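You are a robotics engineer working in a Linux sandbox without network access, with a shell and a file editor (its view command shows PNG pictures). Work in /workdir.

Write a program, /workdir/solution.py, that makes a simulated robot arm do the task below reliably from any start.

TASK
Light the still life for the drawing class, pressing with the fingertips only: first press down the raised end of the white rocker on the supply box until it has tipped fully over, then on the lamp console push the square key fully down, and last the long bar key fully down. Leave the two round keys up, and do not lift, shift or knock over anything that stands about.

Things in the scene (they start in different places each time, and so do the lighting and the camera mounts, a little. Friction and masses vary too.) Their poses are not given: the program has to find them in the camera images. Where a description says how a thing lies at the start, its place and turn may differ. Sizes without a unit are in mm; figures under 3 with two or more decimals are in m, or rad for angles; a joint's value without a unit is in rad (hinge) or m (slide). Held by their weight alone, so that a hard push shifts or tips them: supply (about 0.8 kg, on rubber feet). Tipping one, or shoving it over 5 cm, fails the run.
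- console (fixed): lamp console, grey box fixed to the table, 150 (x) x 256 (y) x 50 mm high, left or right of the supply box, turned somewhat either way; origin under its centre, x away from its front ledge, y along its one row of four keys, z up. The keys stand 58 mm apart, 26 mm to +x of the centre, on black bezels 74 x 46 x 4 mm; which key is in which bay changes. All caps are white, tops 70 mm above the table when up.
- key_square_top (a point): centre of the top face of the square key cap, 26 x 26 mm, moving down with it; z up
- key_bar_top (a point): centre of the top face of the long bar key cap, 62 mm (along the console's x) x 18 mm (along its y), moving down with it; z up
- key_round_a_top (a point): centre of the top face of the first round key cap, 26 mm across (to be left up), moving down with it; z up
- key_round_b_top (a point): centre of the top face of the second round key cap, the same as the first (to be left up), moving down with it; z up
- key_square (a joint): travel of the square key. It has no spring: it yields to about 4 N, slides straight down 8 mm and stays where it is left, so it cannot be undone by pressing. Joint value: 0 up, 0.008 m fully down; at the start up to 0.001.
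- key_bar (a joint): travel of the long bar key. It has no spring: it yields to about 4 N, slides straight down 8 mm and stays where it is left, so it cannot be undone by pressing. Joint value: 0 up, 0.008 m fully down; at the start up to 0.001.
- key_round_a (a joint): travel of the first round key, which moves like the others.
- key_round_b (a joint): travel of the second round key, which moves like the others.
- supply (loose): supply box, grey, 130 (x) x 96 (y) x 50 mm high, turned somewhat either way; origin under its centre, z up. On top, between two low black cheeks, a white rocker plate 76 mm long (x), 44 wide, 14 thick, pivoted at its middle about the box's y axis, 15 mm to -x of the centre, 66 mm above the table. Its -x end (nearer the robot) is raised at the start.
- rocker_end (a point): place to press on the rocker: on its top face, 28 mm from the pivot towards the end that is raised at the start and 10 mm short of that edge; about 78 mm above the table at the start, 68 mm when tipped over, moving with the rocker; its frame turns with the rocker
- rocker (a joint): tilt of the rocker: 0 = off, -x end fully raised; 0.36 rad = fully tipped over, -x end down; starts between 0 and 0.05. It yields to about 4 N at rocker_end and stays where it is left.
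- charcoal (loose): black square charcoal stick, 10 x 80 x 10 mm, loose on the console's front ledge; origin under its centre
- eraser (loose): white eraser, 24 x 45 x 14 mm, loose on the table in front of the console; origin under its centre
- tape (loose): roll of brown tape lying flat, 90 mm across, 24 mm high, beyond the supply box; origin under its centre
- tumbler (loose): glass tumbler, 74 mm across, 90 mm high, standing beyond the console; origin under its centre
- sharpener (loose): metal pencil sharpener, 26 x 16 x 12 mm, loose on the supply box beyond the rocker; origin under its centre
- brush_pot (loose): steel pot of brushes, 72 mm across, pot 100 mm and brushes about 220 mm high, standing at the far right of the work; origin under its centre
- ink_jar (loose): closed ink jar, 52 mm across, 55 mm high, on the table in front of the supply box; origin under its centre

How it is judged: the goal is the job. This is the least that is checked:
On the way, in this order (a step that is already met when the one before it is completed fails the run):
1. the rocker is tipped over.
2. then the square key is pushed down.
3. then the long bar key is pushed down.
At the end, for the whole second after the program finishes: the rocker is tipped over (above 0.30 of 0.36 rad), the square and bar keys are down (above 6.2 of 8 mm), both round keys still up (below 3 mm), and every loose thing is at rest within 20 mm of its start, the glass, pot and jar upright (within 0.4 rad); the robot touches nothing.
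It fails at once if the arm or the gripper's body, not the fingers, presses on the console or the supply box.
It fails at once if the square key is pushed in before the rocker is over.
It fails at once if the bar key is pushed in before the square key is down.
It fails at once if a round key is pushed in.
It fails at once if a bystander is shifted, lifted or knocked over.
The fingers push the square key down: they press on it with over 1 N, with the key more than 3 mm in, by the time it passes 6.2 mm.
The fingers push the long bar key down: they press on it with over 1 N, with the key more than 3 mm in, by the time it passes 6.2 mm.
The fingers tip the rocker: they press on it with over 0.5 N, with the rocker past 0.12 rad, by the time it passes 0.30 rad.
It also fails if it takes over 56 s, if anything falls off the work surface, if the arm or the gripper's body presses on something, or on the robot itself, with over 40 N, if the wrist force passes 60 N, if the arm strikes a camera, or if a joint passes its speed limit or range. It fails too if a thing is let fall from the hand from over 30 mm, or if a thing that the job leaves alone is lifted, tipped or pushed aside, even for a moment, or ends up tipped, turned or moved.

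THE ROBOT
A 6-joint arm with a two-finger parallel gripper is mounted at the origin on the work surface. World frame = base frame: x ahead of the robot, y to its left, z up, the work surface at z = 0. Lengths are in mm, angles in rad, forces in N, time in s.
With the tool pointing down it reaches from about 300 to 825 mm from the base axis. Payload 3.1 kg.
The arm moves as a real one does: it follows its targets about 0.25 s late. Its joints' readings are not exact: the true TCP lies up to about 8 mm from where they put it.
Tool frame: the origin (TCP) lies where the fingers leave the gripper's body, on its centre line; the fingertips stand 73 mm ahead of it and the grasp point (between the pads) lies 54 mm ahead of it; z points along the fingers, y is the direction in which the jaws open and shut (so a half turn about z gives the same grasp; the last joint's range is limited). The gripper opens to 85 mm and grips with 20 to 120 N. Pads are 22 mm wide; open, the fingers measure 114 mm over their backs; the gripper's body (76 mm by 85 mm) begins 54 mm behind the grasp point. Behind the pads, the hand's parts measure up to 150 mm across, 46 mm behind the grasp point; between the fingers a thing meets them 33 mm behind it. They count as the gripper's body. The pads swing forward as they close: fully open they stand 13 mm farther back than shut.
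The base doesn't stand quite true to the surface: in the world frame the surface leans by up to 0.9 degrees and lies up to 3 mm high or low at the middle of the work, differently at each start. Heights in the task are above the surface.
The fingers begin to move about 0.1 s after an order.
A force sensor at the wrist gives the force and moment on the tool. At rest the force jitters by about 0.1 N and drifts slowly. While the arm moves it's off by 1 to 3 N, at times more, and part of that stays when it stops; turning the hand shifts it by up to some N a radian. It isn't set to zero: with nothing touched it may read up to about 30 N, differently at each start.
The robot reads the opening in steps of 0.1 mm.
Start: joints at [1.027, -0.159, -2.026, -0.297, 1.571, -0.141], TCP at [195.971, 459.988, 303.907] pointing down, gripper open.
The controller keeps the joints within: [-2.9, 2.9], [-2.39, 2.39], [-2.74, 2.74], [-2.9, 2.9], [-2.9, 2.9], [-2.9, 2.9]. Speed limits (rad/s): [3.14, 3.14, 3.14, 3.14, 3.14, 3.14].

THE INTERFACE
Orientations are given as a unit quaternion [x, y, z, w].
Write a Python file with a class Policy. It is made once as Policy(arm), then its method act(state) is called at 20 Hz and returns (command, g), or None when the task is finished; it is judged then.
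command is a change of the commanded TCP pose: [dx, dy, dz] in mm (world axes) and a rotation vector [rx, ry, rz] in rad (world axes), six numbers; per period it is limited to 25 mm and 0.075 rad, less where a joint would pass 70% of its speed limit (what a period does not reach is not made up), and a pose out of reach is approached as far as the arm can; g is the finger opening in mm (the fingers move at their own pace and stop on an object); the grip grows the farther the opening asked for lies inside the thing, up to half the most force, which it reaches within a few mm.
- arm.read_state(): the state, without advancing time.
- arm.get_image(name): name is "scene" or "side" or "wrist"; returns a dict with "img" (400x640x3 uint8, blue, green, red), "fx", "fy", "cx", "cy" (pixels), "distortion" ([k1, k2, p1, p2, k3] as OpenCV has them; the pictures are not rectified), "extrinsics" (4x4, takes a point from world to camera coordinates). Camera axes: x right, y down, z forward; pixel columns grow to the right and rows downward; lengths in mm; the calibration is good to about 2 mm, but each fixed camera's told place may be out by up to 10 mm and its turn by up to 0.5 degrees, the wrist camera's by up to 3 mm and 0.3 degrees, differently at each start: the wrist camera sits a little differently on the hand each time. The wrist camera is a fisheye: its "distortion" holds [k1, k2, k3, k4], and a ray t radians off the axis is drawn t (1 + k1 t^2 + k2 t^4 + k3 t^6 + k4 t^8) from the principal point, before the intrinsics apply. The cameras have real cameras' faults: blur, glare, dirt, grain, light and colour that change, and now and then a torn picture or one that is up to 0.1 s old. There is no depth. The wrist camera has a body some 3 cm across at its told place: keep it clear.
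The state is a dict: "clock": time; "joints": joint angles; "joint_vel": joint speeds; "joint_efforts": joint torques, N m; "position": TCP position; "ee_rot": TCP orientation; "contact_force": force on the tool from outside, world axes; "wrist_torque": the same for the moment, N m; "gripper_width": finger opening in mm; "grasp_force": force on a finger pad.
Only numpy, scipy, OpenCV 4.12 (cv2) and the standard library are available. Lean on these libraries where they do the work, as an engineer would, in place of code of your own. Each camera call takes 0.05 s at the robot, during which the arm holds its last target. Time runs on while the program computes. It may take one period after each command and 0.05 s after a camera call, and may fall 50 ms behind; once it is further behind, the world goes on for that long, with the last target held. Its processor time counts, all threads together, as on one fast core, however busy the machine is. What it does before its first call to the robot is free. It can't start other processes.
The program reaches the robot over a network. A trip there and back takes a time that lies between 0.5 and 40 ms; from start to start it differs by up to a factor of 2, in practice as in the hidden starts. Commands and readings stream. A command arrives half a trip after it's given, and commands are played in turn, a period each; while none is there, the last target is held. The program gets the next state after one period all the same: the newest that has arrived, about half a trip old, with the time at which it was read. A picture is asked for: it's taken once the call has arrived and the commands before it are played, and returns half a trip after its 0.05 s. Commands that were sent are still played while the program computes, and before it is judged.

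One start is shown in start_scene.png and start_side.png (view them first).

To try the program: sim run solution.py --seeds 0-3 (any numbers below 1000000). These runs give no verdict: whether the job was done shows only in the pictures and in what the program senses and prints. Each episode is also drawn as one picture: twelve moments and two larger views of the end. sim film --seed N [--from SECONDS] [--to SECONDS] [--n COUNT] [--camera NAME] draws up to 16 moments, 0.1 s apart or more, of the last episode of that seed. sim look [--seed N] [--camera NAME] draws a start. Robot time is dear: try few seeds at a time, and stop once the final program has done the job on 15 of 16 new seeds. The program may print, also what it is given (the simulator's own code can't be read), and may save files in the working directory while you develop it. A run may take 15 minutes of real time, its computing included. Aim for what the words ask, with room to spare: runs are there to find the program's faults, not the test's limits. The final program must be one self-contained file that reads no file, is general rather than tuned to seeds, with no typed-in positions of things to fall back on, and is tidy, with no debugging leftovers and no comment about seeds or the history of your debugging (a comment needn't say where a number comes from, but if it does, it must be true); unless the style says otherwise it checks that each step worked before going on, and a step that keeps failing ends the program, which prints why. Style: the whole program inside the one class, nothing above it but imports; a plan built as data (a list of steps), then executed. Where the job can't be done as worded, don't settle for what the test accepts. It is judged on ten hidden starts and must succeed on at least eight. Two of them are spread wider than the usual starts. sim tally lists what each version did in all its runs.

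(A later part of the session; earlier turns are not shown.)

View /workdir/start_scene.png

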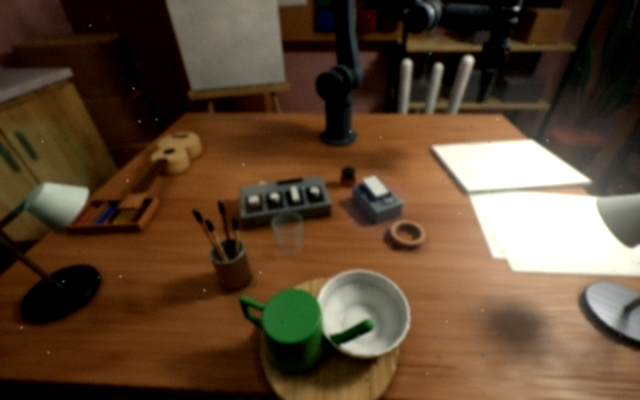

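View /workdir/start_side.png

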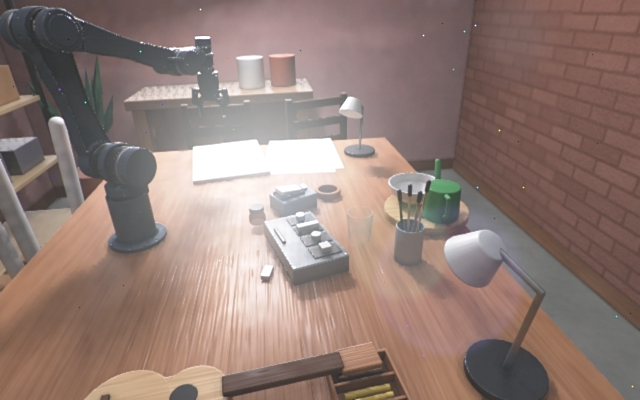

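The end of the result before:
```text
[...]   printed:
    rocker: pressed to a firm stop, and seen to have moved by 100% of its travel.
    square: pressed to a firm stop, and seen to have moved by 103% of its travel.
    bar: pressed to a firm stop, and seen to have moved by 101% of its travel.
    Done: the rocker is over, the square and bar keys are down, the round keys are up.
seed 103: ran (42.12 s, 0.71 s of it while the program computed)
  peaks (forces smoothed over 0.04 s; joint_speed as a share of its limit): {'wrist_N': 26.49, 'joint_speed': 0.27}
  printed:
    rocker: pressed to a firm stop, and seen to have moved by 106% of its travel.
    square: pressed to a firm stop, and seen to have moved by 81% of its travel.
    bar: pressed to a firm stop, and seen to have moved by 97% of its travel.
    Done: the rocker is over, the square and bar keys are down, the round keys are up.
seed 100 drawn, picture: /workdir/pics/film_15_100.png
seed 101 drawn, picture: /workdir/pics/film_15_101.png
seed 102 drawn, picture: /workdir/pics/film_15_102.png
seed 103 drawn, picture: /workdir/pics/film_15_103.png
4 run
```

```bash
cd /workdir; python3 - <<'E'
import pickle,glob,numpy as np
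for f in sorted(glob.glob('dev/data/c_*')):
    calls,tr=pickle.load(open(f,'rb')); z=np.array([s['position'][2] for s,_ in tr]); F=np.array([s['contact_force'] for s,_ in tr])
    slow=np.array([c is not None and abs(c[2]+.35)<1e-6 for _,c in tr]); d=np.diff(slow.astype(int)); out=[]
    for a,b in zip(np.flatnonzero(d==1),np.flatnonzero(d==-1)):
        f_=F[a:b+6]-F[a]; i=np.argmax(f_[:,2]>1.5); j=np.argmax(f_[:,2]>10)
        out.append('stroke %.1f yield %.1f/%.1f peak %.0f side %.0f'%(z[a+i]-z[a+j],np.median(f_[i:j,2]),f_[i:j-5,2].max(),f_[:,2].max(),np.hypot(*f_[:,:2].T).max()))
    print(' | '.join(out))
E
cat > dev/sheet.py <<'E'
import cv2,sys,glob,numpy as np
rows=[]
for s in sys.argv[1:]:
    im=cv2.imread(sorted(glob.glob(f'pics/film_*_{s}.png'))[-1])
    a=cv2.resize(im[:225,:300][70:190,50:250],None,fx=1.875,fy=1.875,interpolation=cv2.INTER_CUBIC); b=cv2.resize(im[450:675,900:][70:190,50:250],None,fx=1.875,fy=1.875,interpolation=cv2.INTER_CUBIC)
    r=np.hstack([np.vstack([a,b]),im[675:1125]]); cv2.putText(r,s,(5,20),0,.7,(0,255,255),2); rows.append(r)
cv2.imwrite('dev/o.png',np.vstack(rows))
E
python3 dev/sheet.py 100 101 102 103
```

View /workdir/dev/o.png

```text
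stroke 9.3 yield 4.6/5.3 peak 19 side 11 | stroke 7.9 yield 3.9/4.2 peak 22 side 18 | stroke 7.5 yield 3.9/4.2 peak 23 side 18
stroke 9.4 yield 4.6/6.1 peak 17 side 11 | stroke 7.9 yield 4.1/4.4 peak 17 side 15 | stroke 7.8 yield 3.6/3.9 peak 18 side 16
stroke 9.9 yield 4.8/6.0 peak 17 side 11 | stroke 7.1 yield 3.6/3.9 peak 21 side 18 | stroke 7.6 yield 3.9/4.1 peak 19 side 16
stroke 9.6 yield 4.7/6.2 peak 16 side 10 | stroke 7.2 yield 4.0/4.3 peak 18 side 14 | stroke 7.7 yield 3.9/4.0 peak 18 side 14
```

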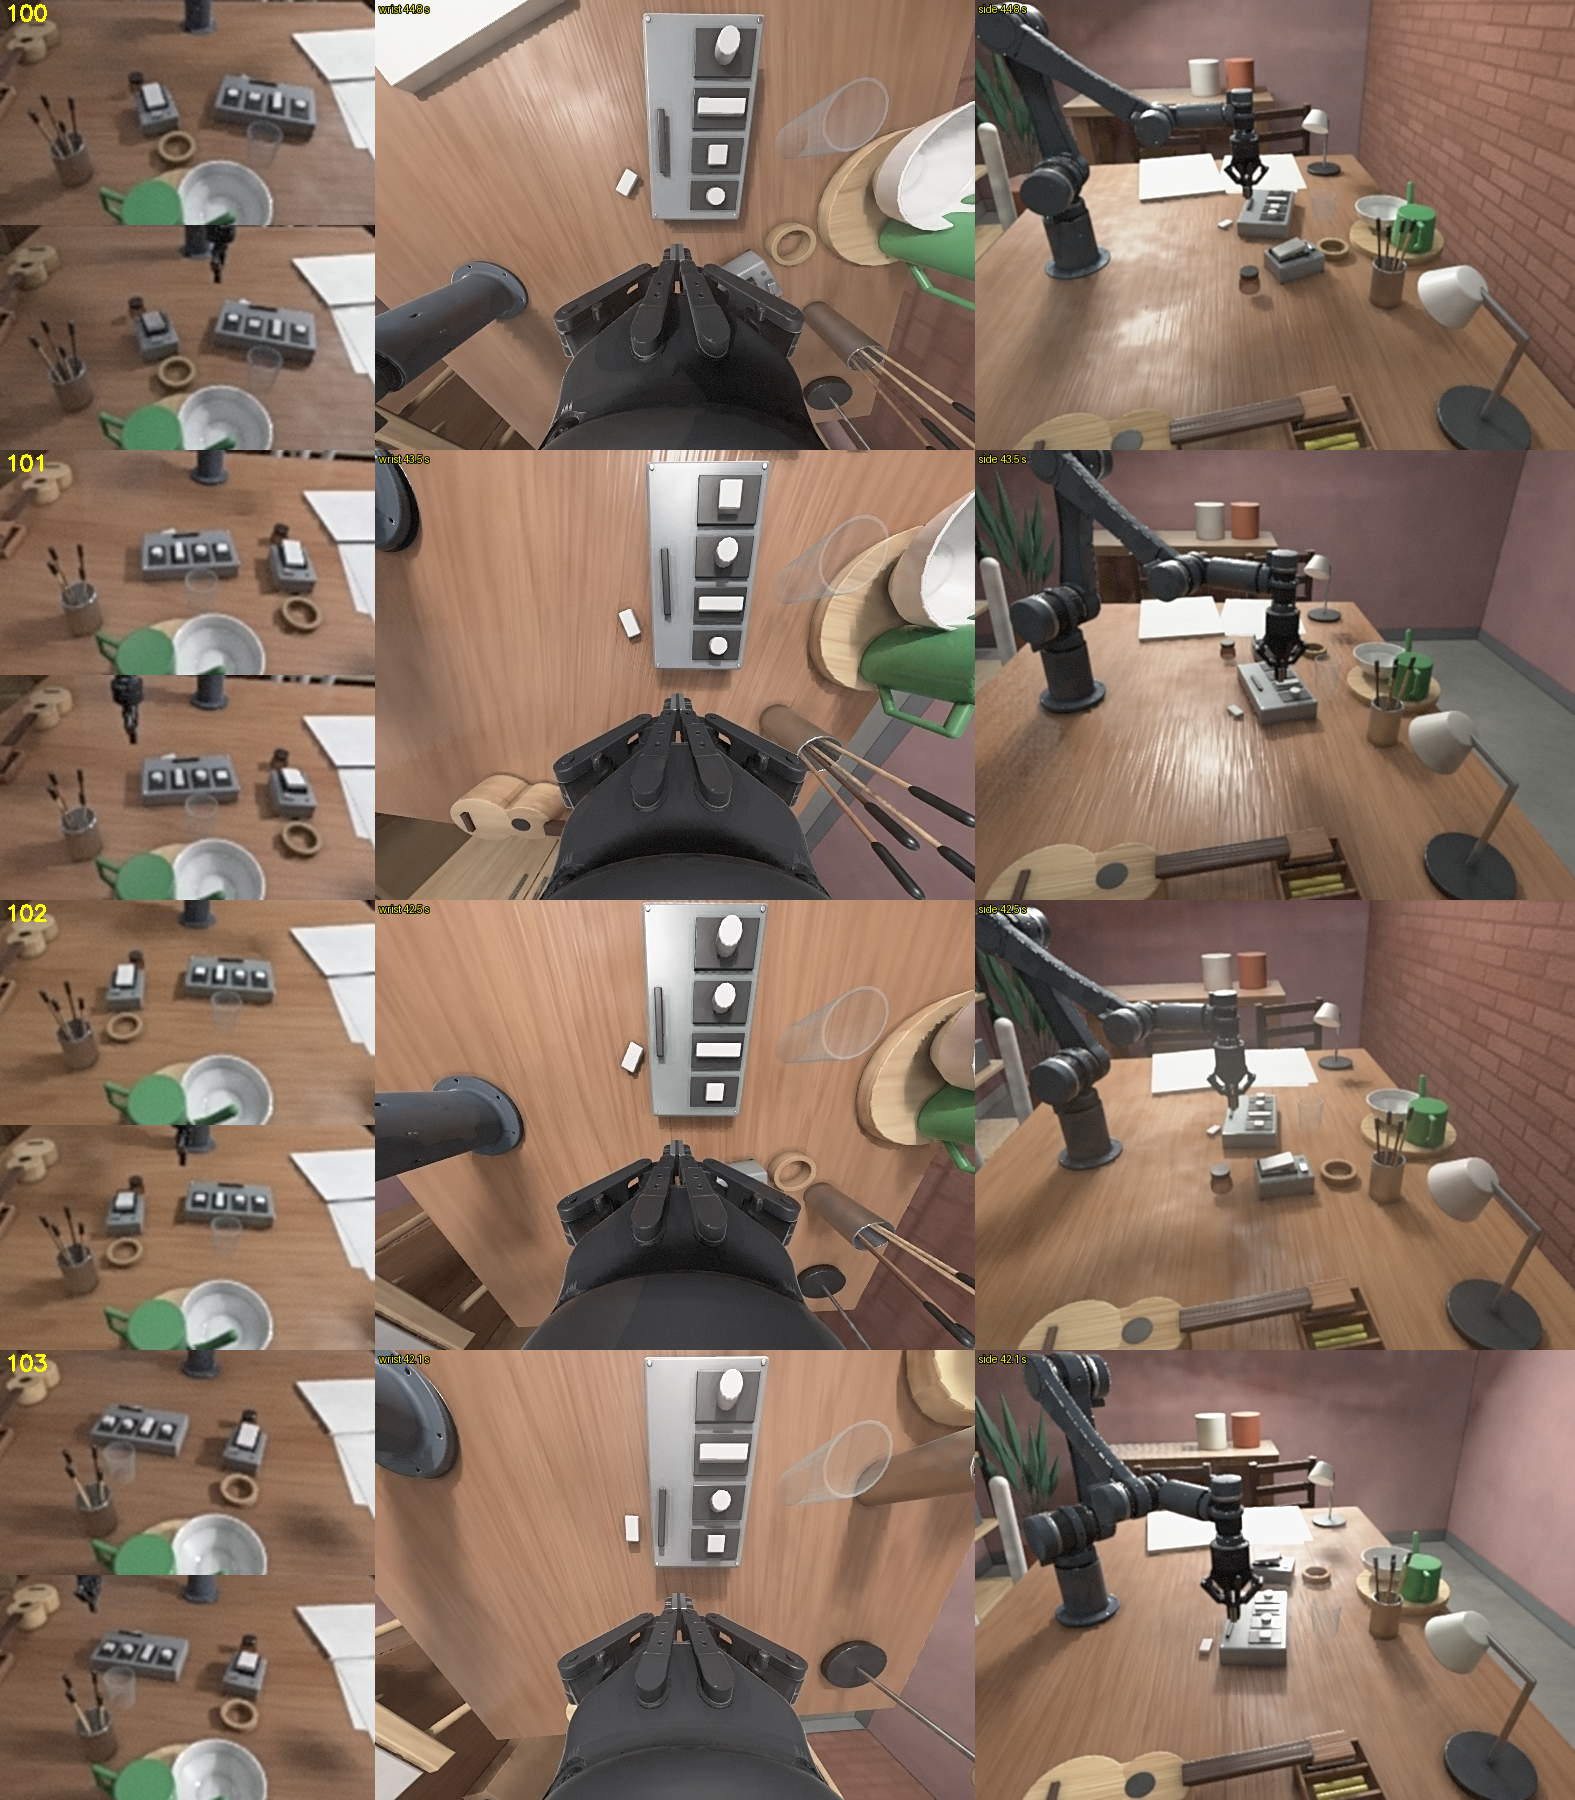

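```bash
cd /workdir; sim run solution.py --seeds 104-107 | grep -v drawn; python3 dev/sheet.py 104 105 106 107
```

View /workdir/dev/o.png

```text
seed 104: ran (42.85 s, 0.69 s of it while the program computed)
  peaks (forces smoothed over 0.04 s; joint_speed as a share of its limit): {'wrist_N': 25.12, 'joint_speed': 0.38}
  printed:
    rocker: pressed to a firm stop, and seen to have moved by 94% of its travel.
    square: pressed to a firm stop, and seen to have moved by 99% of its travel.
    bar: pressed to a firm stop, and seen to have moved by 97% of its travel.
    Done: the rocker is over, the square and bar keys are down, the round keys are up.
seed 105: ran (44.33 s, 0.69 s of it while the program computed)
  peaks (forces smoothed over 0.04 s; joint_speed as a share of its limit): {'wrist_N': 25.07, 'joint_speed': 0.4}
  printed:
    rocker: pressed to a firm stop, and seen to have moved by 101% of its travel.
    square: pressed to a firm stop, and seen to have moved by 102% of its travel.
    bar: pressed to a firm stop, and seen to have moved by 90% of its travel.
    Done: the rocker is over, the square and bar keys are down, the round keys are up.
seed 106: ran (44.04 s, 0.68 s of it while the program computed)
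  peaks (forces smoothed over 0.04 s; joint_speed as a share of its limit): {'wrist_N': 22.88, 'joint_speed': 0.26}
  printed:
    rocker: pressed to a firm stop, and seen to have moved by 100% of its travel.
    square: pressed to a firm stop, and seen to have moved by 117% of its travel.
    bar: pressed to a firm stop, and seen to have moved by 85% of its travel.
    Done: the rocker is over, the square and bar keys are down, the round keys are up.
seed 107: ran (43.58 s, 0.7 s of it while the program computed)
  peaks (forces smoothed over 0.04 s; joint_speed as a share of its limit): {'wrist_N': 30.25, 'joint_speed': 0.41}
  printed:
    rocker: pressed to a firm stop, and seen to have moved by 101% of its travel.
    square: pressed to a firm stop, and seen to have moved by 88% of its travel.
    bar: pressed to a firm stop, and seen to have moved by 89% of its travel.
    Done: the rocker is over, the square and bar keys are down, the round keys are up.
4 run
```

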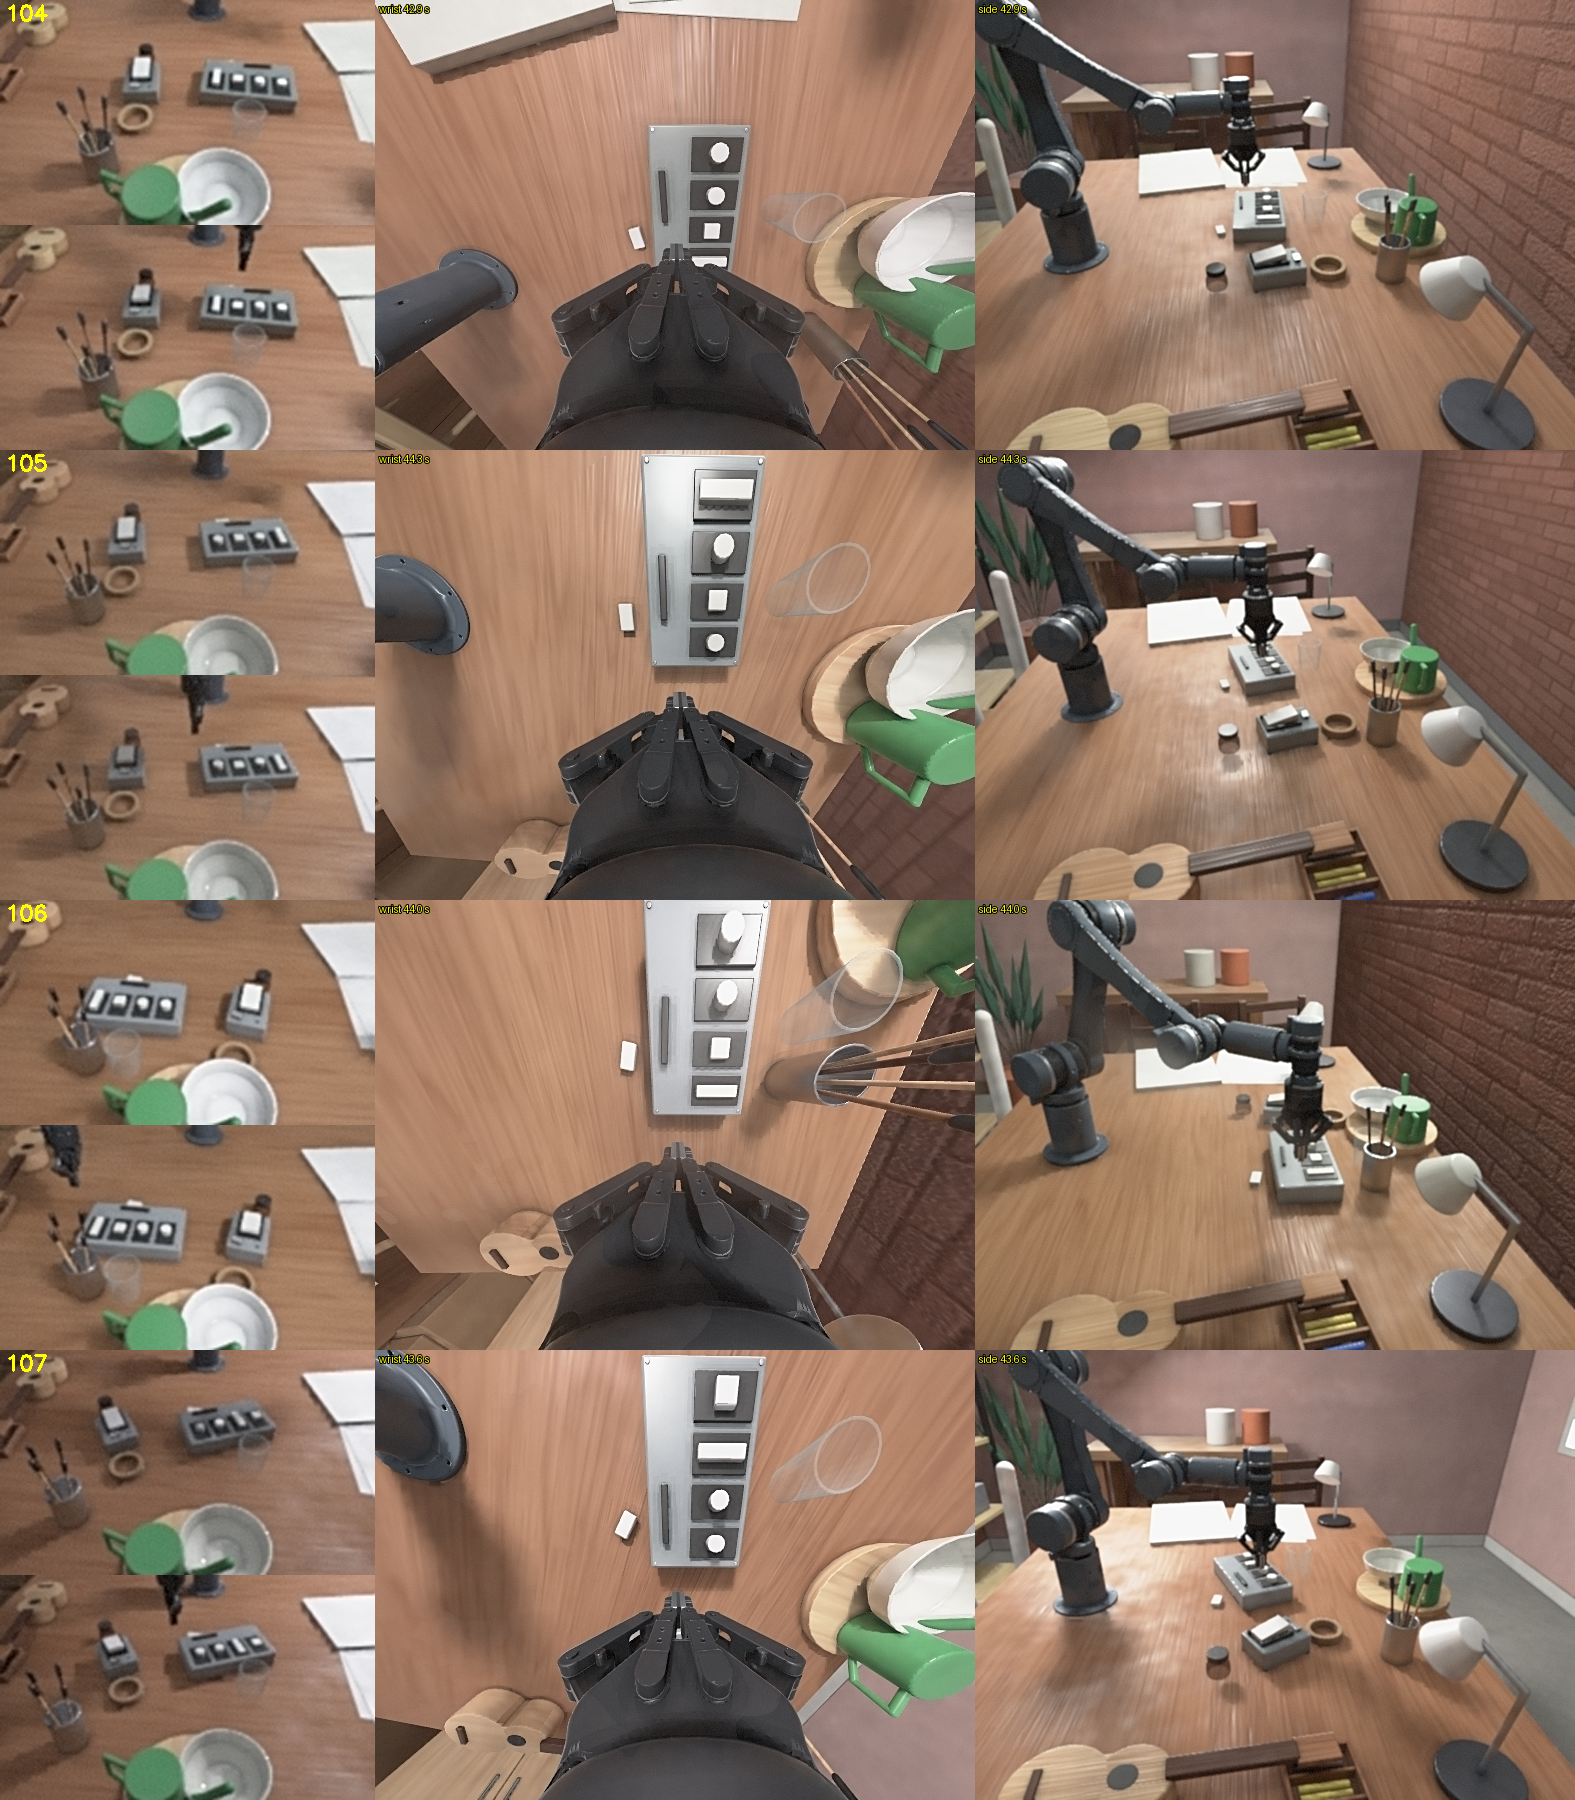

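```bash
cd /workdir; sim film --seed 106 --from 30 --to 41 --n 6 --camera side
```

```text
picture: /workdir/pics/part_1_106.png
```

View /workdir/pics/part_1_106.png

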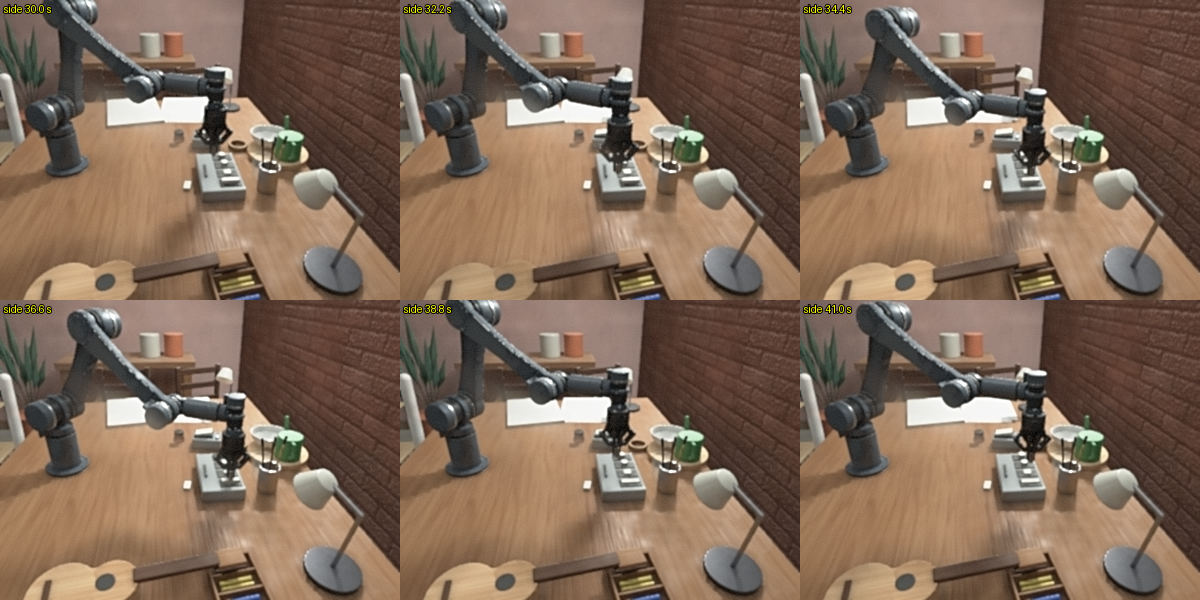

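```bash
cd /workdir; sim run solution.py --seeds 108-111 | grep -v drawn; python3 dev/sheet.py 108 109 110 111
```

View /workdir/dev/o.png

```text
seed 108: ran (44.7 s, 0.64 s of it while the program computed)
  peaks (forces smoothed over 0.04 s; joint_speed as a share of its limit): {'wrist_N': 23.6, 'joint_speed': 0.39}
  printed:
    rocker: pressed to a firm stop, and seen to have moved by 92% of its travel.
    square: pressed to a firm stop, and seen to have moved by 122% of its travel.
    bar: pressed to a firm stop, and seen to have moved by 94% of its travel.
    Done: the rocker is over, the square and bar keys are down, the round keys are up.
seed 109: ran (55.83 s, 0.92 s of it while the program computed)
  peaks (forces smoothed over 0.04 s; joint_speed as a share of its limit): {'wrist_N': 26.71, 'joint_speed': 0.42}
  printed:
    Could not measure the supply box: only 30% of the supply's edges are where they should be.
    Could not measure the supply box: only 30% of the supply's edges are where they should be.
    rocker: pressed to a firm stop, and seen to have moved by 89% of its travel.
    square: pressed to a firm stop, and seen to have moved by 96% of its travel.
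    bar: pressed to a firm stop, and seen to have moved by 102% of its travel.
    Done: the rocker is over, the square and bar keys are down, the round keys are up.
seed 110: ran (42.89 s, 0.66 s of it while the program computed)
  peaks (forces smoothed over 0.04 s; joint_speed as a share of its limit): {'wrist_N': 25.12, 'joint_speed': 0.26}
  printed:
    rocker: pressed to a firm stop, and seen to have moved by 98% of its travel.
    square: pressed to a firm stop, and seen to have moved by 85% of its travel.
    bar: pressed to a firm stop, and seen to have moved by 107% of its travel.
    Done: the rocker is over, the square and bar keys are down, the round keys are up.
seed 111: ran (43.81 s, 0.66 s of it while the program computed)
  peaks (forces smoothed over 0.04 s; joint_speed as a share of its limit): {'wrist_N': 29.52, 'joint_speed': 0.36}
  printed:
    rocker: pressed to a firm stop, and seen to have moved by 105% of its travel.
    square: pressed to a firm stop, and seen to have moved by 104% of its travel.
    bar: pressed to a firm stop, and seen to have moved by 116% of its travel.
    Done: the rocker is over, the square and bar keys are down, the round keys are up.
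4 run
```

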